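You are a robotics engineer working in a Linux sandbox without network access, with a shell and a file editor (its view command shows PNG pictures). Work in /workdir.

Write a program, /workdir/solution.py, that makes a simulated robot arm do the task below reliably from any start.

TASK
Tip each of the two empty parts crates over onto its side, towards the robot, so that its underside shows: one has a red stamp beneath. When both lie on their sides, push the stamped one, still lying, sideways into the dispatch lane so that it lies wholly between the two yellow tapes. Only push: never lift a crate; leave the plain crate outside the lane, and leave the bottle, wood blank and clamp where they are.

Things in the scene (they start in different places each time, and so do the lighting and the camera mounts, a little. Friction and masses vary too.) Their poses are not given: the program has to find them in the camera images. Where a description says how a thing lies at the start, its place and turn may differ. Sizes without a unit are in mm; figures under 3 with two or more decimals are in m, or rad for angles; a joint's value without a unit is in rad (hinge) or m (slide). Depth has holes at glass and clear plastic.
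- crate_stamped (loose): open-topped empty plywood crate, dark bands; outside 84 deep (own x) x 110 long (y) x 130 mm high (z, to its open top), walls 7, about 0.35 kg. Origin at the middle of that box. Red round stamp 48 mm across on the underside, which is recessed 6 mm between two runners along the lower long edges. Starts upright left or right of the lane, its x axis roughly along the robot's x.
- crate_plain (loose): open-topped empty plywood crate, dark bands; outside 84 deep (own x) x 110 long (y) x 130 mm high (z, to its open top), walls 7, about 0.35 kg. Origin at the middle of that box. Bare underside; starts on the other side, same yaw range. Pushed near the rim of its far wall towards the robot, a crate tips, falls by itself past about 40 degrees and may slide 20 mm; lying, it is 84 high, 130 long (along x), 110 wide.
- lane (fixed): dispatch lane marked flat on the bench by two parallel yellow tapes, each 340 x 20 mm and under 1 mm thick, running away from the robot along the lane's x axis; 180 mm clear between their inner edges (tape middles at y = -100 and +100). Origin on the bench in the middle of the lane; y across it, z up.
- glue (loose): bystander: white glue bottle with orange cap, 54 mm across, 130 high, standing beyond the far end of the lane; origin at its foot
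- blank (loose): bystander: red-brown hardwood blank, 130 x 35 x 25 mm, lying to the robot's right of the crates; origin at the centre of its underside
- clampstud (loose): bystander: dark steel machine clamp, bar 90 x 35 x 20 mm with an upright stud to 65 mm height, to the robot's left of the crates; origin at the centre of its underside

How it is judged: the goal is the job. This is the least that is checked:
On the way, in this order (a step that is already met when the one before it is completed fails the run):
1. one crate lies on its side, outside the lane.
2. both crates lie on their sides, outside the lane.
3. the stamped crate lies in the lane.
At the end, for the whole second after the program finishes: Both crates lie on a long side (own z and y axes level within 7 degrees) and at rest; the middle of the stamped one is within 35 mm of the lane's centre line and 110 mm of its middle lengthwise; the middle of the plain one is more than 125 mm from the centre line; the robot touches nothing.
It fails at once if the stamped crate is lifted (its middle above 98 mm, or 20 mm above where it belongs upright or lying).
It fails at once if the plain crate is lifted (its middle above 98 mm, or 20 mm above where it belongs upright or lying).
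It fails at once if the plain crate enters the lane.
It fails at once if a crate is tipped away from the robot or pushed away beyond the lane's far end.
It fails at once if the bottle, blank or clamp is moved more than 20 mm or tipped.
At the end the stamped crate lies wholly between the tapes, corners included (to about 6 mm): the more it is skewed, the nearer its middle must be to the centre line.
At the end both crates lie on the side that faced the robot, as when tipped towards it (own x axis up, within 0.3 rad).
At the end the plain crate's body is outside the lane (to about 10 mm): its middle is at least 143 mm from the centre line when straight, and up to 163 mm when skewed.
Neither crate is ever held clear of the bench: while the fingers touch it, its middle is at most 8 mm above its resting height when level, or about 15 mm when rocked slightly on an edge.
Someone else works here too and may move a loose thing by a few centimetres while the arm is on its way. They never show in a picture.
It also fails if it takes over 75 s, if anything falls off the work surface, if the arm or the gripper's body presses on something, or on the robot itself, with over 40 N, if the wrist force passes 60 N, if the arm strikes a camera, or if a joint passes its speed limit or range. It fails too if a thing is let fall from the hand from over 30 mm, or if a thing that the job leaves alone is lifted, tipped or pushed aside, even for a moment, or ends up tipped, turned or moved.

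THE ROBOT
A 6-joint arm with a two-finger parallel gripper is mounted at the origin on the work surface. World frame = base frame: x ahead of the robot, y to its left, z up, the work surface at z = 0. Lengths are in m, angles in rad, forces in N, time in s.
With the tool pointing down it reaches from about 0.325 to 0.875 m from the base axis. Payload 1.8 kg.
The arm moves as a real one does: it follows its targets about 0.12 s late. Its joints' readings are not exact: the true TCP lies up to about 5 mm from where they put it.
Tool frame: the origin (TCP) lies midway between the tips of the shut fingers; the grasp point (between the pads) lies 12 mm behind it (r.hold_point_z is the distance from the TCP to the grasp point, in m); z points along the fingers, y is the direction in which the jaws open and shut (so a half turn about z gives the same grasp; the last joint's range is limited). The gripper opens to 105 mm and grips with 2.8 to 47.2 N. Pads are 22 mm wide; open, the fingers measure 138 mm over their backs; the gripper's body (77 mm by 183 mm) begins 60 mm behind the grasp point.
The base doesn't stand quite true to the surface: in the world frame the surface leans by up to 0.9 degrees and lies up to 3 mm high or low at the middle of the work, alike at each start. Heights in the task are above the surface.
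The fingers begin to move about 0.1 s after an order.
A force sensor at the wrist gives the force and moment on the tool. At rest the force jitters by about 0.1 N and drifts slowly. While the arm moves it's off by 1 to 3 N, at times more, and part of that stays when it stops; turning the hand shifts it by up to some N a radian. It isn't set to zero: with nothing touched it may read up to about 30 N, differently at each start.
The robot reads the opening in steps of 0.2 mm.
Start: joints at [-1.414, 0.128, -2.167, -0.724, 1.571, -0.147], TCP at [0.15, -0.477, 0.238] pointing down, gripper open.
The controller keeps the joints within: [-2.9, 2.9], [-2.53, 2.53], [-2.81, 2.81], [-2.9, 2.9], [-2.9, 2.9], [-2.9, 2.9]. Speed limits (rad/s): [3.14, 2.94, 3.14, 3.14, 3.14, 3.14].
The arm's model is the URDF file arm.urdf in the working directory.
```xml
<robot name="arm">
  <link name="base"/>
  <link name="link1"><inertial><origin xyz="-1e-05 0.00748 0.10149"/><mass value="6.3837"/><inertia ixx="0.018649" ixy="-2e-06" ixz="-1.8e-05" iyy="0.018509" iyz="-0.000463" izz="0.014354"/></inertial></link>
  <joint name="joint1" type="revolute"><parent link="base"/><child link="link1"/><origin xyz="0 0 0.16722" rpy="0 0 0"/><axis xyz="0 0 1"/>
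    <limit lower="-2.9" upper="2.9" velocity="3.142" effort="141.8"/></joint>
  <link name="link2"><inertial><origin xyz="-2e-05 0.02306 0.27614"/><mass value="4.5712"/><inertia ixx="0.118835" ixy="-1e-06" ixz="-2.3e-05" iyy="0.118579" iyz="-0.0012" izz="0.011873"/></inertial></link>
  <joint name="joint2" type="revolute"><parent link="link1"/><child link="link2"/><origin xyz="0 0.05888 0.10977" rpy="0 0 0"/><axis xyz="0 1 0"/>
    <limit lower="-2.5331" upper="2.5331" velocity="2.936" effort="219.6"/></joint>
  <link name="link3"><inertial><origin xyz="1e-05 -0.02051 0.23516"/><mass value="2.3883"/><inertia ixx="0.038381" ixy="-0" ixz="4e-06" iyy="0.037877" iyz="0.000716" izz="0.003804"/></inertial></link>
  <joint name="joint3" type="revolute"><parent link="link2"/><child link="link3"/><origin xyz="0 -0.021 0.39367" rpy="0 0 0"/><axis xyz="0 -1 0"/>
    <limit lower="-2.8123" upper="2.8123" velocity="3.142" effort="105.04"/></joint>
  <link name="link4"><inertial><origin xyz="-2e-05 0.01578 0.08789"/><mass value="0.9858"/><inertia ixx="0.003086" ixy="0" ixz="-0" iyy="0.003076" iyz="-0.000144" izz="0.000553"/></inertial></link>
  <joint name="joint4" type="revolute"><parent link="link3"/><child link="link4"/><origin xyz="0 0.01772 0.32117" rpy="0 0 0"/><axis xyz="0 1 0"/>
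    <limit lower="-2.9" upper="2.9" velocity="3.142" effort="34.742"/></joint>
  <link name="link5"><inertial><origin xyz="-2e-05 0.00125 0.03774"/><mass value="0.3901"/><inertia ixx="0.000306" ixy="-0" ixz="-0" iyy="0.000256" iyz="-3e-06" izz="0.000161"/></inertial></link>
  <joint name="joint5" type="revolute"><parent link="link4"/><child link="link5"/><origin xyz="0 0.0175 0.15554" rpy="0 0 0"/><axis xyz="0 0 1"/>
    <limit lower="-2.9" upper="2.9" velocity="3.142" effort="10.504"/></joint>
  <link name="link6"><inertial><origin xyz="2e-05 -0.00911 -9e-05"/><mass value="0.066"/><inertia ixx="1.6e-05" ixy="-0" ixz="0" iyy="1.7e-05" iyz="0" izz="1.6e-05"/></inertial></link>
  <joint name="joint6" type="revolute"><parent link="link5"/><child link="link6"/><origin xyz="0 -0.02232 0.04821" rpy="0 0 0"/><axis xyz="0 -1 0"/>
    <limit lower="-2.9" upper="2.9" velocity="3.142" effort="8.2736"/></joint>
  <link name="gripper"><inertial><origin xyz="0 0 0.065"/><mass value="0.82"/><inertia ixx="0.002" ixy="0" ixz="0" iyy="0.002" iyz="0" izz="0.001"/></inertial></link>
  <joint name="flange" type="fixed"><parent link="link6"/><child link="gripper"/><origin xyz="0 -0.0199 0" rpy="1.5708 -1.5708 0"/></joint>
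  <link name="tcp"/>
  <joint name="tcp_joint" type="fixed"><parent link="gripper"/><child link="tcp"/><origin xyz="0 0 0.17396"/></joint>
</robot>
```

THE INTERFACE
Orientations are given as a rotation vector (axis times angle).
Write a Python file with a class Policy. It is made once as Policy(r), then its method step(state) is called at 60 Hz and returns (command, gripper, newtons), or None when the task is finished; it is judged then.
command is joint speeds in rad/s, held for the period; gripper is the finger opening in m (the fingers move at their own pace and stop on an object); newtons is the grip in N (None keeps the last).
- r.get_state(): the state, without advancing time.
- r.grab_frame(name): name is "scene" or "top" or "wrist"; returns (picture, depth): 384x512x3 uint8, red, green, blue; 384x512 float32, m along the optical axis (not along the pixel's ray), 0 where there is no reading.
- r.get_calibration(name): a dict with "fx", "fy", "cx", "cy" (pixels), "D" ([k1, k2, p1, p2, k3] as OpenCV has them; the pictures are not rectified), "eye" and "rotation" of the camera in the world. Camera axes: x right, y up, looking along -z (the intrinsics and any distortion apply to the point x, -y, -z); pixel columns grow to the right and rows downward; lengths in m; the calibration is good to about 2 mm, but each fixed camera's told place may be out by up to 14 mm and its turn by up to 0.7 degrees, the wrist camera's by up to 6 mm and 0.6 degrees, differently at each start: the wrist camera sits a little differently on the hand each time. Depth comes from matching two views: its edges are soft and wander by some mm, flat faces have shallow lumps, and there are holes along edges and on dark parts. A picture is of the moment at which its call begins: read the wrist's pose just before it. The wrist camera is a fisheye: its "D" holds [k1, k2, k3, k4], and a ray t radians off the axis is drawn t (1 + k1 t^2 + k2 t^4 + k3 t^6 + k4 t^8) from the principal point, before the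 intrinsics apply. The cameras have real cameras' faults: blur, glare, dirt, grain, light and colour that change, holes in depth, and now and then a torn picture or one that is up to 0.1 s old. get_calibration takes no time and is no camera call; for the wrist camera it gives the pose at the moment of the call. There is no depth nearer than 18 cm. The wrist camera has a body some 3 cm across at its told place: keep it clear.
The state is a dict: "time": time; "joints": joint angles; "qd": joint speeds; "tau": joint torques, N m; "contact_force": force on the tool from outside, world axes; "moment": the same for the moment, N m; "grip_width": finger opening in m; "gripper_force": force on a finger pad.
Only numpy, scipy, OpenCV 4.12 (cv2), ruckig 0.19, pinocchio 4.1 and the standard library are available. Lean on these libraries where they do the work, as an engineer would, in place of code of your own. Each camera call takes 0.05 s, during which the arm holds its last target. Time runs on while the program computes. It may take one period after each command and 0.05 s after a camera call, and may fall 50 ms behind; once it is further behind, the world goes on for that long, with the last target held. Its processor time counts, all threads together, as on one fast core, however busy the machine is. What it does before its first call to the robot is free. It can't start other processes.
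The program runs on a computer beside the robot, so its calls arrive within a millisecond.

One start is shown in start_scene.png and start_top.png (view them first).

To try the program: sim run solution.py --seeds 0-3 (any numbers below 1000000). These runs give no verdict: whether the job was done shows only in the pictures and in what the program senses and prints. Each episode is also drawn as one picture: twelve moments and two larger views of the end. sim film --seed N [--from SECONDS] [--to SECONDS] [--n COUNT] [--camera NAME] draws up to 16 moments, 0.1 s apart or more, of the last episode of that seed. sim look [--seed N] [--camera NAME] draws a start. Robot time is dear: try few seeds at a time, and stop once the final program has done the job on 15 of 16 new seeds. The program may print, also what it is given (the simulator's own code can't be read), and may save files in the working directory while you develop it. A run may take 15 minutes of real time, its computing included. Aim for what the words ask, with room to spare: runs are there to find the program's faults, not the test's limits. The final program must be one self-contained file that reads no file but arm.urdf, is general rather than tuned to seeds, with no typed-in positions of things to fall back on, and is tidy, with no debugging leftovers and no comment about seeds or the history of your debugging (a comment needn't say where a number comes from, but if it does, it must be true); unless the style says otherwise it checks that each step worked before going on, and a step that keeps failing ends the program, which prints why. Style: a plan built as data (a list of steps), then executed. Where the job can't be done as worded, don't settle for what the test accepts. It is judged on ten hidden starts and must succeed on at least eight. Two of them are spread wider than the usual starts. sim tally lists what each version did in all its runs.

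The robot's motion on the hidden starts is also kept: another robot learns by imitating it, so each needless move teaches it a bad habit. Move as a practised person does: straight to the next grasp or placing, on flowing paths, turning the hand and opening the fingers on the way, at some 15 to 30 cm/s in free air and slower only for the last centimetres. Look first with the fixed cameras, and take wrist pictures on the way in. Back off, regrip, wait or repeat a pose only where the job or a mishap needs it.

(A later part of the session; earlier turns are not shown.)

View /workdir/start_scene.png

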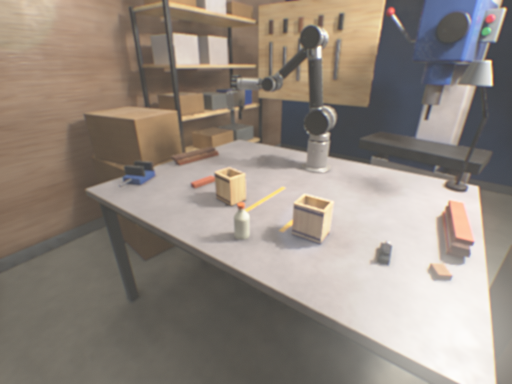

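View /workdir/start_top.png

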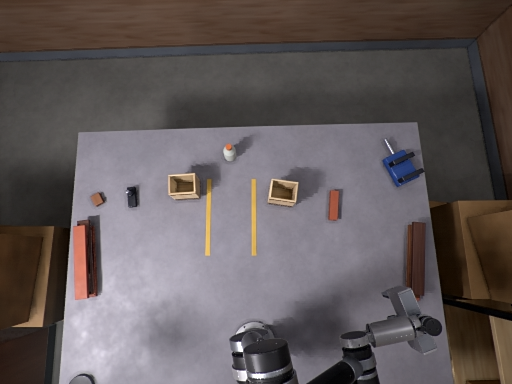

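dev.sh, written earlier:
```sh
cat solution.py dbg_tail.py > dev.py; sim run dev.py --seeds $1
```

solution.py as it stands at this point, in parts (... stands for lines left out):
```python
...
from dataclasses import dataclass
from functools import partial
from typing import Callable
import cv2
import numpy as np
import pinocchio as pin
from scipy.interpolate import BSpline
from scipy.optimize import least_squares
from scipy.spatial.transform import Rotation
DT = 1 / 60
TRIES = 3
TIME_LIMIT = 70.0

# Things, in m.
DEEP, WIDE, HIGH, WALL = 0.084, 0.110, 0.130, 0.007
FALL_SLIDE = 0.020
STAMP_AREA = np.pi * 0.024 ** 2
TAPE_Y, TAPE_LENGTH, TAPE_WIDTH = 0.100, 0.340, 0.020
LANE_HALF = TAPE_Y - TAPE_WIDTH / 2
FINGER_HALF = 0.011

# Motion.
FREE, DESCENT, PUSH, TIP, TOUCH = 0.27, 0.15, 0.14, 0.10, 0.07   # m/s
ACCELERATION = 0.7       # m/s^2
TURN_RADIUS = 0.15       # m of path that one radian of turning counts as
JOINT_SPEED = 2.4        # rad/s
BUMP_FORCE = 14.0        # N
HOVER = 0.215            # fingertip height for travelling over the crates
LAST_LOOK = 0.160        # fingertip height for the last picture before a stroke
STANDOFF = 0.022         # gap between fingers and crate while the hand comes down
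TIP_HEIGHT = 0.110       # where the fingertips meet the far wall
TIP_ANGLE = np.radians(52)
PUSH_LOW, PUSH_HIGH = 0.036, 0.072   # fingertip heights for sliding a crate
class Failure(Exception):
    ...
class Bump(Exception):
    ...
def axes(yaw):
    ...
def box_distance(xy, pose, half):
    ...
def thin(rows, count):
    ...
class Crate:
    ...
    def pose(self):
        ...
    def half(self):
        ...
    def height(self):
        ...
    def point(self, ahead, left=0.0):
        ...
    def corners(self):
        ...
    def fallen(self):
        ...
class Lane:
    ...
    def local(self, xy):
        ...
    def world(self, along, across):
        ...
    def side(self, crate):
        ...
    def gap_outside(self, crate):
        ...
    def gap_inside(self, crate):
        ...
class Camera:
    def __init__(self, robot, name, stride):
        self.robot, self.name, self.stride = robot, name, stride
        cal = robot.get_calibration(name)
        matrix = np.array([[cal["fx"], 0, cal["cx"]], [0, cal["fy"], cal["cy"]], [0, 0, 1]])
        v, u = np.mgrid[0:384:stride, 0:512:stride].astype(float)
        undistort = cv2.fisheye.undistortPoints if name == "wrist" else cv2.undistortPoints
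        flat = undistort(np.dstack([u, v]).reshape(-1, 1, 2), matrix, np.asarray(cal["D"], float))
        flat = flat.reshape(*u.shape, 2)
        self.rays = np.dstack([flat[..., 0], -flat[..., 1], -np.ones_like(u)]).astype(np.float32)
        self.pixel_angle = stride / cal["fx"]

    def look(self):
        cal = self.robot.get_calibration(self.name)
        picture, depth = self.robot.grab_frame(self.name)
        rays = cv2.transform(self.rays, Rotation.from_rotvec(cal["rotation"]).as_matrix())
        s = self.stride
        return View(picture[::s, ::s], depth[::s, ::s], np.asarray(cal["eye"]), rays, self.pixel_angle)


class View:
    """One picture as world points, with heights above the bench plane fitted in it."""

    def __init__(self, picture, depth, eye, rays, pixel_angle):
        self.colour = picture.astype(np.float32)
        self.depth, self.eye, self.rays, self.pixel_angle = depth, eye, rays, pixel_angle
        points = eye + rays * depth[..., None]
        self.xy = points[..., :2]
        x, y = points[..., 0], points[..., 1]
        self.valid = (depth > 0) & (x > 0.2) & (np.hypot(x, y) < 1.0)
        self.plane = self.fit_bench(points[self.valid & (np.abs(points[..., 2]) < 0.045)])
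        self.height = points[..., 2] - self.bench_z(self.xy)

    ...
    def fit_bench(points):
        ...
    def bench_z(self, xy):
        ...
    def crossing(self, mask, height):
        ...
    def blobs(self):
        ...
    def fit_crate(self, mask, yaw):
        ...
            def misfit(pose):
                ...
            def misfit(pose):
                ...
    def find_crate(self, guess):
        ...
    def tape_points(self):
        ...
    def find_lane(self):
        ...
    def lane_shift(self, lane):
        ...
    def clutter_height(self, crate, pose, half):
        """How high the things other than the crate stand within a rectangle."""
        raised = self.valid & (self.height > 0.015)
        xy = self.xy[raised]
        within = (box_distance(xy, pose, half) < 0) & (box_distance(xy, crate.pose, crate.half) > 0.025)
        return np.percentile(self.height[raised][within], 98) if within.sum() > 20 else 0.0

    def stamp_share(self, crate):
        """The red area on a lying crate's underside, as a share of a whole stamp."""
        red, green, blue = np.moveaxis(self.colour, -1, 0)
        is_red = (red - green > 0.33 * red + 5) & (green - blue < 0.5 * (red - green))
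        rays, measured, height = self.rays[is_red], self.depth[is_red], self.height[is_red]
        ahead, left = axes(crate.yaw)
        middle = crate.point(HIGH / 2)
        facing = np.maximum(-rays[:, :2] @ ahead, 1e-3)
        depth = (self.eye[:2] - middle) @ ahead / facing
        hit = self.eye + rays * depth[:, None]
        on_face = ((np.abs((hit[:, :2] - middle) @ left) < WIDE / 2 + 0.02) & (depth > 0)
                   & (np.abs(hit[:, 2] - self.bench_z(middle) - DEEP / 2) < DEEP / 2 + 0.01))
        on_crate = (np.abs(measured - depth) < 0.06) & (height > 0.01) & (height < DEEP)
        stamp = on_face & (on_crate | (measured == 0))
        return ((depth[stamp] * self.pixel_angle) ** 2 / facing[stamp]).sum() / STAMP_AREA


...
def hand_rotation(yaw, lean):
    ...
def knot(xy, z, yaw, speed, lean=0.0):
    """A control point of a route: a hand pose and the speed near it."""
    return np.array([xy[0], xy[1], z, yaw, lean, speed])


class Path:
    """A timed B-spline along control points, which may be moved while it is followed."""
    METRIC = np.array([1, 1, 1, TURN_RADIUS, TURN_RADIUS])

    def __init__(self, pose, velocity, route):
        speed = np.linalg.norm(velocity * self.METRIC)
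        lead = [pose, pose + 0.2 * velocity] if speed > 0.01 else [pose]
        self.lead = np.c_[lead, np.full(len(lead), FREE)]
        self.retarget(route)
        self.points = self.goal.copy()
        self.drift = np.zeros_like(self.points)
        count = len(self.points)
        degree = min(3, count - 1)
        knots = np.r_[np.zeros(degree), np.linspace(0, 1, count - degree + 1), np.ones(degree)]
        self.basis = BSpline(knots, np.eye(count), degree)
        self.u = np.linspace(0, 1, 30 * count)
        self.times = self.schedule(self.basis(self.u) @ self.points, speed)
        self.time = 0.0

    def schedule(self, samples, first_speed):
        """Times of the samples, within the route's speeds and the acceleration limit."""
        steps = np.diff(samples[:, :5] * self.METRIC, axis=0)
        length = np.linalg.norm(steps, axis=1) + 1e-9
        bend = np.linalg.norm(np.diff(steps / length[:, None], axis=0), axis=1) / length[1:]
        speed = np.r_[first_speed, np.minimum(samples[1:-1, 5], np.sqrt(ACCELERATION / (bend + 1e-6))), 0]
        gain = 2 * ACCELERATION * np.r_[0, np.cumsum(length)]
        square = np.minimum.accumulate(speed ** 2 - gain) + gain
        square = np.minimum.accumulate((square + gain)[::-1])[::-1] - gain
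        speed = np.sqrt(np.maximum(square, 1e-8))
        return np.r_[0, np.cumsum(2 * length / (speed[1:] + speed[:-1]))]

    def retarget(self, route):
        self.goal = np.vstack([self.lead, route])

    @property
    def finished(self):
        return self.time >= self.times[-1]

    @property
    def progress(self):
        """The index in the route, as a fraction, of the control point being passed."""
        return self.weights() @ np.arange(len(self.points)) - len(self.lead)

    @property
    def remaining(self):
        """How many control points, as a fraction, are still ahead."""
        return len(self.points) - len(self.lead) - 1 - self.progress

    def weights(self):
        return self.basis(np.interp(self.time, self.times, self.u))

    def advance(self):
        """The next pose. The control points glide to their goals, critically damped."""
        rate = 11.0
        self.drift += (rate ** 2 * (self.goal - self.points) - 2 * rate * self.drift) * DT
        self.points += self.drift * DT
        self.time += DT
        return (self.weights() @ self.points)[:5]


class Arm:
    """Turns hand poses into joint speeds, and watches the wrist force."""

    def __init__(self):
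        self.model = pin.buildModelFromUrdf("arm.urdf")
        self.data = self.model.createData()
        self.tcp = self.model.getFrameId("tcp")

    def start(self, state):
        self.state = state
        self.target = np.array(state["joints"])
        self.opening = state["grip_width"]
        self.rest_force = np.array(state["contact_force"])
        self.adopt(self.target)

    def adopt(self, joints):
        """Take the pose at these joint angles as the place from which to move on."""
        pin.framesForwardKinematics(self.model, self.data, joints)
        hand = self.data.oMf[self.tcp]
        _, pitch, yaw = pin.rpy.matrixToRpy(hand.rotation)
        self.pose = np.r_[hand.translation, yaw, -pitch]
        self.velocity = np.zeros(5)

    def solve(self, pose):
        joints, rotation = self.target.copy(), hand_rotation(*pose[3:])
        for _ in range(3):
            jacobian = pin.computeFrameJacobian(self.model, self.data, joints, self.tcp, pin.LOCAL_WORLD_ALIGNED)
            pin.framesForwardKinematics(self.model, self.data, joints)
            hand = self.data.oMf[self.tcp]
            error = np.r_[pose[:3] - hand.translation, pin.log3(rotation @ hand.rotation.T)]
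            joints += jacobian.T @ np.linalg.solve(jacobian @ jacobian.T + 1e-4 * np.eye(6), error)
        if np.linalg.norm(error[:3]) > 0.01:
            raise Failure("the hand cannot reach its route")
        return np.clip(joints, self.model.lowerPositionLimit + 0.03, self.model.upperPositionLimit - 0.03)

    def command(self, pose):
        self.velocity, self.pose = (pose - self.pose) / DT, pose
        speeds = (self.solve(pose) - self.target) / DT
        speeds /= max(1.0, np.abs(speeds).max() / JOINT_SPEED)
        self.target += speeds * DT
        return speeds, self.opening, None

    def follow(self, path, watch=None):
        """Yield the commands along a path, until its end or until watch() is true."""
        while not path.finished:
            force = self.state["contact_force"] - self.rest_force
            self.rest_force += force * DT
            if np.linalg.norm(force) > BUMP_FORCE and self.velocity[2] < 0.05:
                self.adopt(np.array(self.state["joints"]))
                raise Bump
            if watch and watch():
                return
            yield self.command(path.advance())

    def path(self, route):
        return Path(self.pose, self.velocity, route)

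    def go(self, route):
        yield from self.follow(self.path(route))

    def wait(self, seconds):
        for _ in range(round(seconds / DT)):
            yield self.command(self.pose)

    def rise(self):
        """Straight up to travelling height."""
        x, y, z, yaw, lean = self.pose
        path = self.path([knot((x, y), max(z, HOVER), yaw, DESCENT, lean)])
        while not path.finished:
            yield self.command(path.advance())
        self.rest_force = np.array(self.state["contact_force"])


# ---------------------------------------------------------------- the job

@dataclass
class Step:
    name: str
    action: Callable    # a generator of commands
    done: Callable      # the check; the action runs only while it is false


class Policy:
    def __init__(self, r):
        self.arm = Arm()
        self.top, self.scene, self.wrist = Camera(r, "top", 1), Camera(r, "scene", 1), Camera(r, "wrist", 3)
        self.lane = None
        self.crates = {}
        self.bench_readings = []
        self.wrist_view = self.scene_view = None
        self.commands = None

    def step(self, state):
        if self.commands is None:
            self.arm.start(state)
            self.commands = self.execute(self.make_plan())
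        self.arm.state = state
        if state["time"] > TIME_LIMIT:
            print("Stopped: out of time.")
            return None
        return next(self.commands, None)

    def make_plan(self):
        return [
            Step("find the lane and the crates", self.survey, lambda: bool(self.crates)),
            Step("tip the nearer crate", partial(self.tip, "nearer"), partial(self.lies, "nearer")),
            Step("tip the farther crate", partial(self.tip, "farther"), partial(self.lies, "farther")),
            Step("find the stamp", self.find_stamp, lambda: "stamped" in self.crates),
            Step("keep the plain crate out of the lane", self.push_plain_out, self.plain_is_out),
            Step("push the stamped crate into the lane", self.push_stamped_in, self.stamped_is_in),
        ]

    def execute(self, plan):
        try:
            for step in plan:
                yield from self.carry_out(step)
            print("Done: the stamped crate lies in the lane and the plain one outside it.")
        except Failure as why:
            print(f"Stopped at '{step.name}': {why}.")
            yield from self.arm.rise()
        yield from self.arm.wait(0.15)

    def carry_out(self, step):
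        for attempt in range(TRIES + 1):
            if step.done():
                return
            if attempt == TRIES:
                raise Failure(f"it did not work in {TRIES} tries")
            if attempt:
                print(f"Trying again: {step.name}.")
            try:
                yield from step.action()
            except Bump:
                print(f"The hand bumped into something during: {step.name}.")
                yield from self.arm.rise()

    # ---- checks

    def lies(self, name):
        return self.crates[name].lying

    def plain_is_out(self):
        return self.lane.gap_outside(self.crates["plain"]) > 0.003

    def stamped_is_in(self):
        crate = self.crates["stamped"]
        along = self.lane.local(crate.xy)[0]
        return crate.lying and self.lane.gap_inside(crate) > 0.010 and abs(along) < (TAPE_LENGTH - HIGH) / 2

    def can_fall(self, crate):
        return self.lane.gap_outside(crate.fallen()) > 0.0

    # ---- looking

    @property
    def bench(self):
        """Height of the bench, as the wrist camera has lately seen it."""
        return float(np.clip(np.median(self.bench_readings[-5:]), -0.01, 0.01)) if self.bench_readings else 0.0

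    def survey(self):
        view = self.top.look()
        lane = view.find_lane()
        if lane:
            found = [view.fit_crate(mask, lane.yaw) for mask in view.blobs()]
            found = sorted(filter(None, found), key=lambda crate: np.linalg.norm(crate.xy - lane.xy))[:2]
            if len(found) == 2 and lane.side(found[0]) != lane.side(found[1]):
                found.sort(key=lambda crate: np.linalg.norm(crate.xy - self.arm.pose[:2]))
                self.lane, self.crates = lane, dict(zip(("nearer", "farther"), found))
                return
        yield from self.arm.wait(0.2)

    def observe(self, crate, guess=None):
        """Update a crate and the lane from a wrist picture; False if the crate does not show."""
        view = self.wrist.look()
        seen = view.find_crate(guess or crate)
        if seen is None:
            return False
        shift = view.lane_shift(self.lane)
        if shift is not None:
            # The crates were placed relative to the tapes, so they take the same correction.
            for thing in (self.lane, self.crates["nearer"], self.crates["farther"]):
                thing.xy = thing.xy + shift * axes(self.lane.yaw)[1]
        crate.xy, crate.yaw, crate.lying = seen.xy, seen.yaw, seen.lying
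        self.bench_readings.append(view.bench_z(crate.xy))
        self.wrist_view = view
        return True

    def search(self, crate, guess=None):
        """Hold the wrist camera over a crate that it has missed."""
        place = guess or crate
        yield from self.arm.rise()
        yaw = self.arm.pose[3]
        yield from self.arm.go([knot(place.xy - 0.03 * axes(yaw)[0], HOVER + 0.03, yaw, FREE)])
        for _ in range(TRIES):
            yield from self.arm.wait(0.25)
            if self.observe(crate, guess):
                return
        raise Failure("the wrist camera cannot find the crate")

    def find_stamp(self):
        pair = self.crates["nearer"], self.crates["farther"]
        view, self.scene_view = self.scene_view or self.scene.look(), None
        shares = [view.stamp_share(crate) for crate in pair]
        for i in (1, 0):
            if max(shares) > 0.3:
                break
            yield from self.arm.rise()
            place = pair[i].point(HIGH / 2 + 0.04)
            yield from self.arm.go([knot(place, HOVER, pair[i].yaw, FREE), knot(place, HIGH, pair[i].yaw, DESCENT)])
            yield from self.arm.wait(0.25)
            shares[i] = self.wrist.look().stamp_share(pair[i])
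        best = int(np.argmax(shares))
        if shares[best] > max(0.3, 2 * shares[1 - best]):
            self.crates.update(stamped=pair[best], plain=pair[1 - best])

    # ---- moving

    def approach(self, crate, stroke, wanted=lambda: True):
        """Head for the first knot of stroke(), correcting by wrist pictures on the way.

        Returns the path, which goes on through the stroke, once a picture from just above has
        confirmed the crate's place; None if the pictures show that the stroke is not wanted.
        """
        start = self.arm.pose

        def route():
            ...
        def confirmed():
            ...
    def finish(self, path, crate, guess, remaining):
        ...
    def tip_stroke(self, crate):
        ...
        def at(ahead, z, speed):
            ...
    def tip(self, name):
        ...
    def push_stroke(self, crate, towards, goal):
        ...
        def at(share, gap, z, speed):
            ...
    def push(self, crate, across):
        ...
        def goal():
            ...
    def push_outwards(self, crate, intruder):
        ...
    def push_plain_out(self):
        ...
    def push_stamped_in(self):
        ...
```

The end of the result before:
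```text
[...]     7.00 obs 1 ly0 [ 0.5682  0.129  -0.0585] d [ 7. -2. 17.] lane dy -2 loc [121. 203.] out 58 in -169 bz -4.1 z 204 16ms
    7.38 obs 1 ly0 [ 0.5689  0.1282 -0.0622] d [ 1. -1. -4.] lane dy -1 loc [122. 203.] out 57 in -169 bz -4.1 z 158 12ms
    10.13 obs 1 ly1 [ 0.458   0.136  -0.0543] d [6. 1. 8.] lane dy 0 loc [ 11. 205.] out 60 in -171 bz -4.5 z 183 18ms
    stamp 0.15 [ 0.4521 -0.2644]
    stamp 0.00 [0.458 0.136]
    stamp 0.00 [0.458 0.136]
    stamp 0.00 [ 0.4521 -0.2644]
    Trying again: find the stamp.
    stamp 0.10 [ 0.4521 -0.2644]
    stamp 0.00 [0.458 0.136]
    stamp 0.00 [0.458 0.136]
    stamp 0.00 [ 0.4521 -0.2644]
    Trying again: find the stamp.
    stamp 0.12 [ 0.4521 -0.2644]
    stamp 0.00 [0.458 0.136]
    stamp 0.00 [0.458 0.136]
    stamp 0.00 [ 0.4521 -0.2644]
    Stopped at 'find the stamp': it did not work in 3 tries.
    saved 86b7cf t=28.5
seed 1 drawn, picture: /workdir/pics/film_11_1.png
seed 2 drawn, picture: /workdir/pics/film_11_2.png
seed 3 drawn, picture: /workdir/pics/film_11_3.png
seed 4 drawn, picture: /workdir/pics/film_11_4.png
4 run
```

```bash
cd /workdir; cat > st.py <<'E'
import pickle,numpy as np,cv2,sys
from scipy.spatial.transform import Rotation as Ro
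import solution as S
np.set_printoptions(precision=2,suppress=True,linewidth=170)
rows=[]
for h in ['97f292','dd03d9','779264','266c4f','86b7cf']:
    o=pickle.load(open(f'data/r_{h}.pkl','rb'))
    ly=[g for i,g,l in o['obs'] if g[2]]
    fr=[f for f in o['frames'] if f[0]=='scene'][:1]
    row=[]
    for n,t,c,(im,dep) in fr:
      for g in ly[:2]:
        cr=S.Crate(*g);p=np.r_[cr.point(.065),.042];q=Ro.from_rotvec(c['rotation']).as_matrix().T@(p-c['eye'])
        u,v=int(c['cx']+c['fx']*q[0]/-q[2]),int(c['cy']+c['fy']*q[1]/q[2])
        a=im[v-24:v+24,u-24:u+24]; row.append(cv2.resize(a[...,::-1],(288,288),interpolation=cv2.INTER_NEAREST))
        b=a[14:34,12:36].reshape(-1,3).astype(float);k=np.argsort(-(b[:,0]-b[:,1])/b[:,0]);print(h,b[k[[0,10,25,45]]].tolist(),np.median(b,0))
    rows.append(np.vstack(row))
w=[f for f in o['frames'] if f[0]=='wrist' and f[1]>11][:2]
cv2.imwrite('a.png',np.vstack([np.hstack(rows),np.hstack([w[0][3][0][...,::-1],w[1][3][0][...,::-1],np.zeros((384,1440-1024,3),np.uint8)])]))
E
python3 st.py
```

View /workdir/a.png

```text
97f292 [[138.0, 64.0, 62.0], [101.0, 56.0, 48.0], [201.0, 120.0, 83.0], [132.0, 83.0, 68.0]] [137.5 122.   95.5]
97f292 [[57.0, 32.0, 33.0], [68.0, 47.0, 46.0], [65.0, 49.0, 40.0], [136.0, 109.0, 92.0]] [131. 118.  90.]
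dd03d9 [[98.0, 54.0, 53.0], [97.0, 58.0, 55.0], [108.0, 70.0, 61.0], [102.0, 72.0, 67.0]] [115. 106.  89.]
dd03d9 [[51.0, 43.0, 42.0], [53.0, 46.0, 42.0], [59.0, 52.0, 49.0], [53.0, 47.0, 43.0]] [101.  92.  71.]
779264 [[108.0, 52.0, 42.0], [97.0, 55.0, 44.0], [127.0, 85.0, 63.0], [80.0, 59.0, 47.0]] [163. 159. 138.]
779264 [[80.0, 51.0, 42.0], [83.0, 56.0, 44.0], [86.0, 61.0, 45.0], [85.0, 64.0, 48.0]] [149.  129.   95.5]
266c4f [[190.0, 83.0, 72.0], [187.0, 101.0, 87.0], [197.0, 116.0, 96.0], [121.0, 85.0, 70.0]] [201. 185. 150.]
266c4f [[108.0, 74.0, 63.0], [117.0, 85.0, 68.0], [127.0, 94.0, 77.0], [145.0, 111.0, 92.0]] [223. 190. 143.]
86b7cf [[91.0, 50.0, 47.0], [239.0, 142.0, 97.0], [94.0, 61.0, 52.0], [87.0, 62.0, 54.0]] [129. 115.  96.]
86b7cf [[53.0, 41.0, 35.0], [51.0, 42.0, 39.0], [64.0, 54.0, 47.0], [196.0, 168.0, 110.0]] [111. 102.  79.]
```

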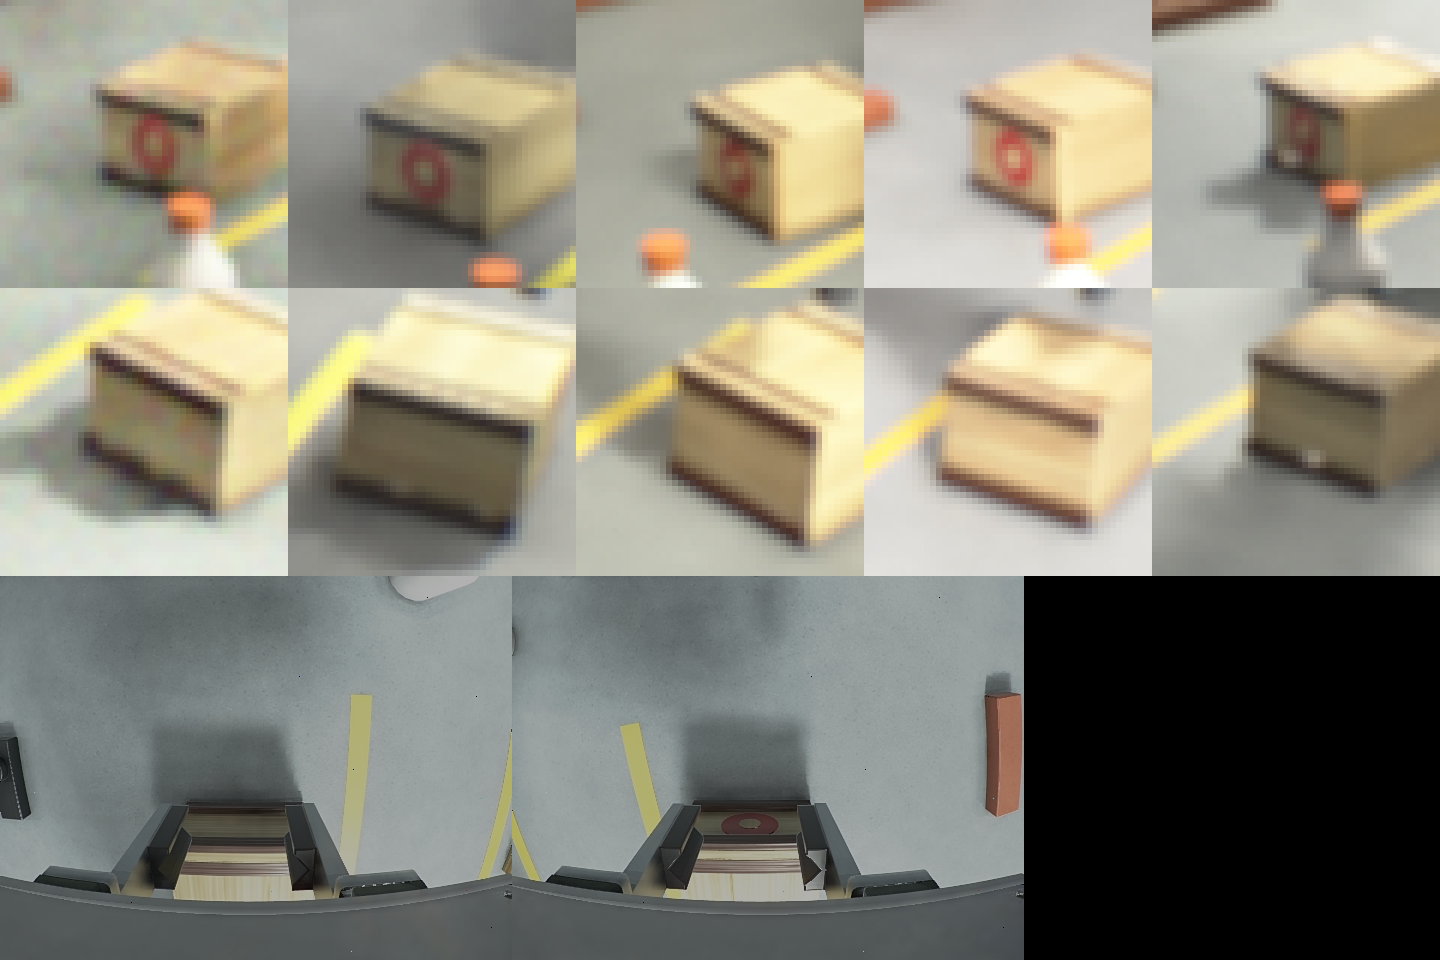

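```bash
cd /workdir; cat > edlib.py <<'E'
s=open('solution.py').read()
def rep(a,b):
    global s
    assert s.count(a)==1,(s.count(a),a); s=s.replace(a,b)
def between(a,b,new):
    global s
    i=s.index(a);j=s.index(b,i) if b else len(s); s=s[:i]+new+s[j:]
def save(): open('solution.py','w').write(s)
E
cat > ed.py <<'E'
from edlib import *
between('    def stamp_share','# ------','''    def stamp_contrast(self, crate):
        """How much redder than the wood the reddest part of a lying crate's underside is.

        Only the strip between the runners counts, since they are reddish too.
        """
        strip = 0.019
        ahead, left = axes(crate.yaw)
        middle = crate.point(HIGH / 2)
        solid = self.valid & (np.abs(self.height - DEEP / 2) < strip)
        local = (self.xy[solid] - middle) @ axes(crate.yaw).T
        local = local[(np.abs(local) < 0.035).all(axis=1)]
        if len(local) < 15:
            return 0.0
        middle = middle + np.median(local[:, 0]) * ahead
        depth = (self.eye[:2] - middle) @ ahead / np.maximum(-self.rays[..., :2] @ ahead, 1e-3)
        across = (self.eye[:2] - middle) @ left + depth * (self.rays[..., :2] @ left)
        up = self.eye[2] + depth * self.rays[..., 2] - self.bench_z(middle)
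        in_front = ((self.depth > 0) & (self.depth < depth - 0.07)).astype(np.uint8)
        hidden = cv2.dilate(in_front, np.ones((5, 5), np.uint8)) > 0
        face = (np.abs(across) < WIDE / 2) & (np.abs(up - DEEP / 2) < strip)
        face &= ~hidden & (self.depth < depth + 0.04)
        if face.sum() < 30:
            return 0.0
        red, green, _ = (self.colour[face] + 5).T
        wood, reddest = np.percentile(np.log(red / green), [30, 87])
        return reddest - wood


''')
rep("STAMP_AREA = np.pi * 0.024 ** 2\n","STAMP_CONTRAST = 0.13    # least log ratio of red to green by which the stamp exceeds the wood\n")
rep("        self.pixel_angle = stride / cal[\"fx\"]\n","")
rep("rays, self.pixel_angle)","rays)")
rep("eye, rays, pixel_angle):","eye, rays):")
rep("self.depth, self.eye, self.rays, self.pixel_angle = depth, eye, rays, pixel_angle","self.depth, self.eye, self.rays = depth, eye, rays")
between('    def find_stamp','    # ---- moving','''    def find_stamp(self):
        """Compare the undersides in the scene picture; if that leaves doubt, look from close by."""
        pair = self.crates["nearer"], self.crates["farther"]
        view, self.scene_view = self.scene_view or self.scene.look(), None
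        contrast = [view.stamp_contrast(crate) for crate in pair]

        def clear():
            return max(contrast) > max(STAMP_CONTRAST, 2 * min(contrast))

        for i in sorted((0, 1), key=lambda i: -contrast[i]):
            if clear():
                break
            place, yaw = pair[i].point(HIGH / 2 + 0.04), pair[i].yaw
            yield from self.arm.go([knot(self.arm.pose, HOVER, self.arm.pose[3], FREE),
                                    knot(place, HOVER, yaw, FREE), knot(place, LAST_LOOK, yaw, DESCENT)])
            yield from self.arm.wait(0.2)
            contrast[i] = self.wrist.look().stamp_contrast(pair[i])
        if clear():
            best = int(np.argmax(contrast))
            self.crates.update(stamped=pair[best], plain=pair[1 - best])

''')
save()
E
python3 ed.py; sed -i 's/stamp_share/stamp_contrast/g' dbg_tail.py
cat > st2.py <<'E'
import pickle,numpy as np,time,glob,solution as S
class R:
    def get_calibration(s,n):return s.f[2]
    def grab_frame(s,n):return s.f[3]
for fn in sorted(glob.glob('data/r_*.pkl')):
    o=pickle.load(open(fn,'rb'));r=R()
    ly=[S.Crate(*g) for i,g,l in o['obs'] if g[2]][:2]
    out=[]
    for f in o['frames'][:-1]:
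        if f[0]=='scene' or (f[0]=='wrist' and f[1]>11 and '86b7' in fn):
            r.f=f;c=S.Camera(r,f[0],1 if f[0]=='scene' else 3);t=time.process_time();v=c.look();t1=time.process_time();out.append((f[0],[round(float(v.stamp_contrast(c)),2) for c in ly],int(1000*(t1-t)),int(1000*(time.process_time()-t1))))
    print(fn,out)
E
OMP_NUM_THREADS=1 python3 st2.py; python3 an.py 266c4f
```

View /workdir/p.png

```text
data/r_266c4f.pkl [('scene', [0.39, 0.05], 10, 17)]
data/r_779264.pkl [('scene', [0.3, 0.02], 7, 13)]
data/r_86b7cf.pkl [('scene', [0.27, 0.02], 7, 13), ('wrist', [0.0, 0.03], 2, 1), ('wrist', [0.38, 0.0], 1, 1), ('scene', [0.24, 0.02], 7, 13), ('wrist', [0.0, 0.03], 1, 1), ('wrist', [0.37, 0.0], 2, 1), ('scene', [0.24, 0.02], 8, 14), ('wrist', [0.0, 0.03], 1, 1), ('wrist', [0.36, 0.0], 1, 1)]
data/r_97f292.pkl [('scene', [0.38, 0.09], 8, 14)]
data/r_dd03d9.pkl [('scene', [0.35, 0.03], 7, 13)]
end err [-0.00044727  0.00152571  0.00062352]
```

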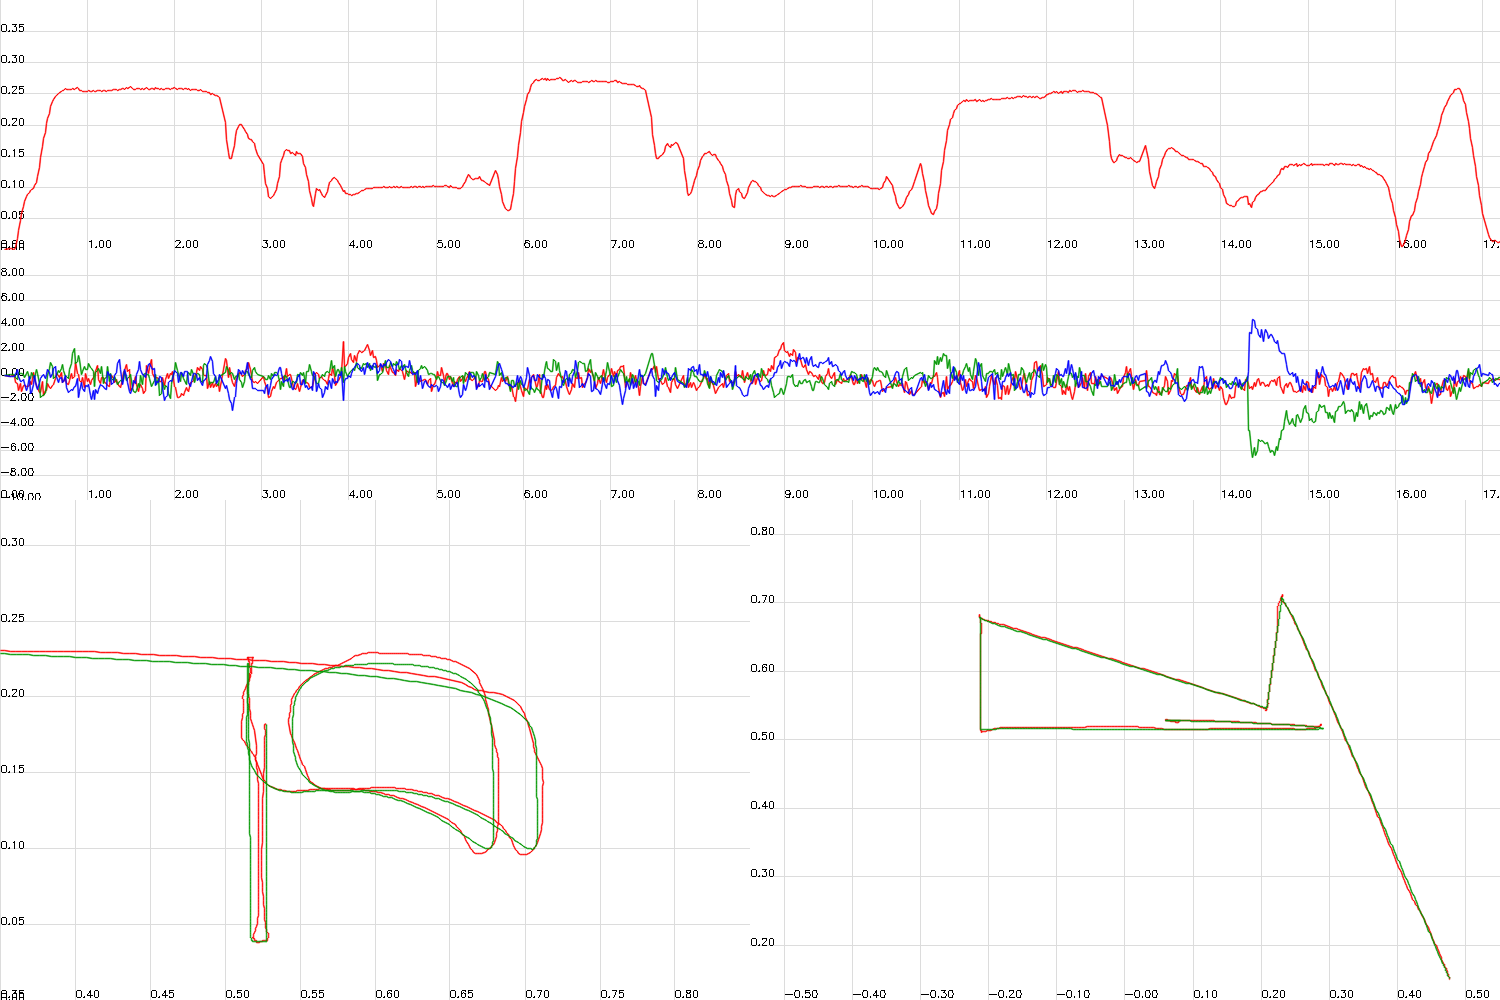

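```bash
cd /workdir; sed -i 's/STAMP_CONTRAST = 0.13/STAMP_CONTRAST = 0.16/' solution.py; sh dev.sh 5-10 | grep -v drawn | sed 's/np.float64//g;s/array//g'
```

```text
seed 5: ran (17.52 s)
  peaks (forces smoothed over 0.04 s; joint_speed as a share of its limit): {'wrist_N': 6.97, 'joint_speed': 0.59}
  printed:
    Lane(xy=([ 0.5673, -0.0673]), yaw=(-0.037134795508273005)) {'nearer': Crate(xy=([ 0.6469, -0.2588]), yaw=(-0.16691028071838832), lying=np.False_), 'farther': Crate(xy=([0.6593, 0.1335]), yaw=(-0.22946034246513994), lying=np.False_)}
    2.45 obs 1 ly0 [ 0.6527 -0.2666 -0.1465] d [ 6. -8. 20.] lane dy -2 loc [  93. -194.] out 45 in -163 bz -4.4 z 202 17ms
    2.90 obs 1 ly0 [ 0.6536 -0.2668 -0.145 ] d [ 1. -0.  1.] lane dy -1 loc [  94. -193.] out 44 in -163 bz -4.2 z 158 15ms
    5.57 obs 1 ly1 [ 0.5438 -0.2493 -0.145 ] d [6. 1. 0.] lane dy 0 loc [ -17. -180.] out 28 in -152 bz -4.5 z 187 17ms
    7.22 obs 1 ly0 [ 0.6643  0.1277 -0.2164] d [ 5. -3. 13.] lane dy -1 loc [ 90. 203.] out 51 in -174 bz -2.0 z 203 12ms
    7.58 obs 1 ly0 [ 0.6639  0.1275 -0.2286] d [ -0.  -0. -12.] lane dy -1 loc [ 89. 204.] out 52 in -175 bz -1.9 z 159 12ms
    10.32 obs 1 ly1 [ 0.5547  0.1517 -0.2145] d [ 5. -2. 14.] lane dy -1 loc [-21. 224.] out 69 in -200 bz -2.2 z 185 16ms
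    stamp 0.07 [ 0.5437 -0.2523]
    stamp 0.34 [0.5547 0.1517]
    11.50 obs 1 ly1 [ 0.5443  0.156  -0.2633] d [-10.   4. -49.] lane dy 9 loc [-31. 220.] out 61 in -198 bz -4.7 z 204 9ms
    11.85 obs 1 ly1 [ 0.5473  0.1528 -0.2182] d [ 3. -3. 45.] lane dy -6 loc [-28. 222.] out 66 in -198 bz -2.0 z 153 14ms
    15.92 obs 1 ly1 [ 0.5397 -0.0736 -0.0499] d [  1.  -4. -13.] lane dy -1 loc [-27.  -4.] out -142 in 31 bz -3.4 z 177 15ms
    Done: the stamped crate lies in the lane and the plain one outside it.
    saved 720e8b t=16.1
seed 6: ran (17.48 s, 0.05 s of it while the program computed)
  peaks (forces smoothed over 0.04 s; joint_speed as a share of its limit): {'wrist_N': 6.99, 'joint_speed': 0.6}
  printed:
    Lane(xy=([ 0.4262, -0.0495]), yaw=(-0.005443742663442544)) {'nearer': Crate(xy=([ 0.5387, -0.2742]), yaw=(0.13042353342761695), lying=np.False_), 'farther': Crate(xy=([0.5564, 0.1647]), yaw=(-0.06723782275242261), lying=np.False_)}
    2.25 obs 1 ly0 [ 0.5378 -0.2768  0.1145] d [ -1.  -3. -16.] lane dy 1 loc [ 113. -227.] out 78 in -197 bz 1.9 z 201 15ms
    2.65 obs 1 ly0 [ 0.5387 -0.2787  0.1211] d [ 1. -2.  7.] lane dy -1 loc [ 114. -228.] out 78 in -198 bz 2.2 z 161 12ms
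    5.32 obs 1 ly1 [ 0.4286 -0.2892  0.1163] d [ 6.  4. -5.] lane dy 2 loc [   4. -241.] out 88 in -213 bz 1.5 z 192 16ms
    7.25 obs 1 ly0 [ 0.559   0.1607 -0.0863] d [  3.  -5. -19.] lane dy -3 loc [132. 213.] out 65 in -181 bz 4.8 z 203 17ms
    7.63 obs 1 ly0 [ 0.5596  0.1607 -0.0888] d [ 1.  0. -3.] lane dy 0 loc [132. 213.] out 65 in -181 bz 4.9 z 159 16ms
    10.33 obs 1 ly1 [ 0.4485  0.1711 -0.0921] d [ 5.  0. -3.] lane dy 1 loc [ 21. 222.] out 72 in -193 bz 4.3 z 193 14ms
    stamp 0.04 [ 0.4286 -0.292 ]
    stamp 0.18 [0.4485 0.1711]
    11.53 obs 1 ly1 [ 0.4462  0.1753 -0.0819] d [-2.  4. 10.] lane dy 11 loc [ 19. 216.] out 66 in -185 bz 4.0 z 203 15ms
    11.88 obs 1 ly1 [ 0.4463  0.1749 -0.0884] d [ 0. -0. -7.] lane dy 0 loc [ 19. 215.] out 65 in -185 bz 4.1 z 152 11ms
    15.88 obs 1 ly1 [ 0.4454 -0.0396  0.0131] d [ 0.  1. 19.] lane dy -3 loc [19.  4.] out -142 in 30 bz 2.8 z 183 22ms
    Done: the stamped crate lies in the lane and the plain one outside it.
    saved 36cf4f t=16.1
seed 7: ran (19.17 s, 0.05 s of it while the program computed)
  peaks (forces smoothed over 0.04 s; joint_speed as a share of its limit): {'wrist_N': 7.83, 'joint_speed': 0.44}
  printed:
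    Lane(xy=([0.5033, 0.0646]), yaw=(-0.019324754591079855)) {'nearer': Crate(xy=([ 0.6186, -0.1485]), yaw=(0.12563305185361742), lying=np.False_), 'farther': Crate(xy=([0.6058, 0.284 ]), yaw=(-0.08638432806012292), lying=np.False_)}
    2.67 obs 1 ly0 [ 0.6168 -0.1516  0.0945] d [ -2.  -3. -31.] lane dy 2 loc [ 118. -215.] out 66 in -185 bz -0.3 z 202 15ms
    3.12 obs 1 ly0 [ 0.6183 -0.1532  0.0966] d [ 2. -2.  2.] lane dy -2 loc [ 119. -215.] out 66 in -185 bz 0.3 z 159 14ms
    5.78 obs 1 ly1 [ 0.5072 -0.161   0.1003] d [5. 3. 4.] lane dy 0 loc [   8. -226.] out 73 in -198 bz -0.4 z 191 14ms
    7.63 obs 1 ly0 [ 0.609   0.2831 -0.123 ] d [  3.  -1. -37.] lane dy -3 loc [101. 224.] out 75 in -193 bz 2.5 z 204 17ms
    8.02 obs 1 ly0 [ 0.6097  0.2821 -0.1185] d [ 1. -1.  4.] lane dy 0 loc [102. 223.] out 74 in -192 bz 2.8 z 160 11ms
    10.73 obs 1 ly1 [ 0.4993  0.2983 -0.1242] d [ 6.  2. -6.] lane dy 3 loc [ -8. 234.] out 83 in -206 bz 2.2 z 191 14ms
    stamp 0.46 [ 0.5072 -0.1617]
    stamp 0.01 [0.4993 0.2983]
    13.10 obs 1 ly1 [ 0.5085 -0.1627  0.0992] d [ 1. -1. -1.] lane dy -3 loc [  10. -223.] out 71 in -196 bz -0.8 z 203 11ms
    13.53 obs 1 ly1 [ 0.5082 -0.1627  0.1013] d [-0.  0.  2.] lane dy 0 loc [   9. -223.] out 71 in -196 bz -0.9 z 151 13ms
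    17.57 obs 1 ly1 [ 0.5128  0.0581 -0.005 ] d [ 0. -3. 14.] lane dy -0 loc [10. -3.] out -143 in 32 bz 0.3 z 181 15ms
    Done: the stamped crate lies in the lane and the plain one outside it.
    saved 05c5fe t=17.8
seed 8: ran (17.55 s, 0.05 s of it while the program computed)
  peaks (forces smoothed over 0.04 s; joint_speed as a share of its limit): {'wrist_N': 2.35, 'joint_speed': 0.59}
  printed:
    Lane(xy=([0.4917, 0.0578]), yaw=(0.024184264234676164)) {'nearer': Crate(xy=([ 0.5854, -0.1498]), yaw=(-0.09132482390594518), lying=np.False_), 'farther': Crate(xy=([0.6091, 0.2637]), yaw=(-0.02802724593227108), lying=np.False_)}
    2.50 obs 1 ly0 [ 0.5855 -0.146  -0.0856] d [0. 4. 6.] lane dy 7 loc [  89. -213.] out 63 in -182 bz -0.4 z 202 16ms
    2.93 obs 1 ly0 [ 0.5858 -0.146  -0.085 ] d [0. 0. 1.] lane dy 1 loc [  89. -214.] out 64 in -183 bz 0.1 z 161 13ms
    5.60 obs 1 ly1 [ 0.4733 -0.1365 -0.0655] d [ 4. -0. 19.] lane dy -1 loc [ -23. -200.] out 49 in -171 bz -0.2 z 189 14ms
    7.40 obs 1 ly0 [ 0.6105  0.27   -0.0427] d [  2.   0. -15.] lane dy -2 loc [124. 205.] out 57 in -173 bz 2.1 z 203 11ms
    7.77 obs 1 ly0 [ 0.6109  0.2703 -0.04  ] d [0. 0. 3.] lane dy -0 loc [124. 205.] out 58 in -173 bz 2.5 z 160 15ms
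    10.48 obs 1 ly1 [ 0.4977  0.2738 -0.0409] d [ 4. -1. -1.] lane dy 0 loc [ 11. 211.] out 62 in -181 bz 2.1 z 190 16ms
    stamp 0.02 [ 0.4734 -0.1383]
    stamp 0.64 [0.4977 0.2738]
    11.68 obs 1 ly1 [ 0.4987  0.2762 -0.037 ] d [1. 2. 4.] lane dy 6 loc [ 12. 208.] out 59 in -177 bz 2.2 z 203 11ms
    12.03 obs 1 ly1 [ 0.4989  0.2759 -0.0426] d [ 0. -0. -6.] lane dy 0 loc [ 12. 208.] out 58 in -177 bz 2.2 z 151 15ms
    15.95 obs 1 ly1 [0.5054 0.0707 0.0267] d [2. 2. 3.] lane dy 0 loc [14.  2.] out -143 in 33 bz 1.0 z 181 15ms
    Done: the stamped crate lies in the lane and the plain one outside it.
    saved f48f34 t=16.1
seed 9: ran (17.61 s, 0.06 s of it while the program computed)
  peaks (forces smoothed over 0.04 s; joint_speed as a share of its limit): {'wrist_N': 6.46, 'joint_speed': 0.59}
  printed:
    Lane(xy=([ 0.5203, -0.0334]), yaw=(0.024738594949854077)) {'nearer': Crate(xy=([ 0.6064, -0.2419]), yaw=(-0.15916416530244415), lying=np.False_), 'farther': Crate(xy=([0.6284, 0.1955]), yaw=(0.20569271670869704), lying=np.False_)}
    2.41 obs 1 ly0 [ 0.5964 -0.2569 -0.161 ] d [-10. -15.  -2.] lane dy -11 loc [  71. -215.] out 63 in -187 bz -0.1 z 202 12ms
    2.84 obs 1 ly0 [ 0.5972 -0.2588 -0.1574] d [ 1. -2.  4.] lane dy -1 loc [  71. -215.] out 64 in -187 bz -0.2 z 160 23ms
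    5.51 obs 1 ly1 [ 0.4869 -0.2396 -0.1558] d [5. 1. 2.] lane dy 0 loc [ -39. -194.] out 38 in -169 bz -0.3 z 190 13ms
    7.44 obs 1 ly0 [0.6197 0.1817 0.1827] d [ -9.  -2. -23.] lane dy -1 loc [105. 225.] out 74 in -196 bz 2.3 z 203 19ms
    7.83 obs 1 ly0 [0.6199 0.1828 0.1863] d [0. 1. 4.] lane dy -0 loc [105. 226.] out 75 in -197 bz 2.3 z 160 14ms
    10.54 obs 1 ly1 [0.5095 0.1618 0.1849] d [ 5.  1. -1.] lane dy -0 loc [ -6. 208.] out 54 in -183 bz 2.2 z 190 19ms
    stamp 0.02 [ 0.4869 -0.2409]
    stamp 0.49 [0.5095 0.1618]
    11.74 obs 1 ly1 [0.5036 0.1635 0.1826] d [-6.  2. -2.] lane dy 4 loc [-12. 206.] out 51 in -180 bz 2.7 z 203 21ms
    12.09 obs 1 ly1 [0.503  0.1642 0.1792] d [-1.  1. -3.] lane dy 2 loc [-12. 204.] out 50 in -179 bz 2.8 z 151 20ms
    16.01 obs 1 ly1 [ 0.5093 -0.0404  0.0168] d [ 1. -0. -8.] lane dy -0 loc [-11.  -0.] out -145 in 34 bz 1.6 z 181 20ms
    Done: the stamped crate lies in the lane and the plain one outside it.
    saved 904baf t=16.2
seed 10: ran (18.44 s, 0.06 s of it while the program computed)
  peaks (forces smoothed over 0.04 s; joint_speed as a share of its limit): {'wrist_N': 4.96, 'joint_speed': 0.48}
  printed:
    Lane(xy=([0.438 , 0.0028]), yaw=(-0.03654449933198937)) {'nearer': Crate(xy=([ 0.5353, -0.1939]), yaw=(0.10072316469130017), lying=np.False_), 'farther': Crate(xy=([0.5531, 0.1908]), yaw=(-0.08001883799188632), lying=np.False_)}
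    2.36 obs 1 ly0 [ 0.5355 -0.1994  0.0912] d [  0.  -5. -10.] lane dy -4 loc [ 105. -195.] out 45 in -165 bz -5.1 z 202 14ms
    2.77 obs 1 ly0 [ 0.5361 -0.2015  0.0933] d [ 1. -2.  2.] lane dy -2 loc [ 106. -195.] out 45 in -165 bz -4.9 z 159 14ms
    5.44 obs 1 ly1 [ 0.4244 -0.2088  0.0953] d [5. 4. 2.] lane dy -0 loc [  -6. -207.] out 54 in -180 bz -5.4 z 185 16ms
    7.17 obs 1 ly0 [ 0.5553  0.1854 -0.104 ] d [  2.  -0. -24.] lane dy -0 loc [111. 192.] out 44 in -160 bz -2.6 z 203 13ms
    7.56 obs 1 ly0 [ 0.556   0.1848 -0.1063] d [ 1. -1. -2.] lane dy -2 loc [111. 193.] out 46 in -161 bz -2.6 z 158 14ms
    10.29 obs 1 ly1 [ 0.4442  0.1987 -0.108 ] d [ 5.  2. -2.] lane dy 1 loc [ -1. 202.] out 53 in -172 bz -2.9 z 185 19ms
    stamp 0.39 [ 0.4243 -0.21  ]
    stamp 0.02 [0.4442 0.1987]
    12.49 obs 1 ly1 [ 0.4247 -0.216   0.0986] d [ 0. -6.  3.] lane dy -8 loc [  -5. -205.] out 52 in -178 bz -5.4 z 204 14ms
    12.93 obs 1 ly1 [ 0.4254 -0.2161  0.099 ] d [ 1. -0.  0.] lane dy -2 loc [  -5. -203.] out 50 in -176 bz -5.1 z 152 20ms
    16.84 obs 1 ly1 [ 0.4328 -0.0191 -0.0277] d [ 0. -6.  9.] lane dy 4 loc [-4. -9.] out -136 in 25 bz -4.1 z 176 17ms
    Done: the stamped crate lies in the lane and the plain one outside it.
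    saved 6957c9 t=17.0
6 run
```

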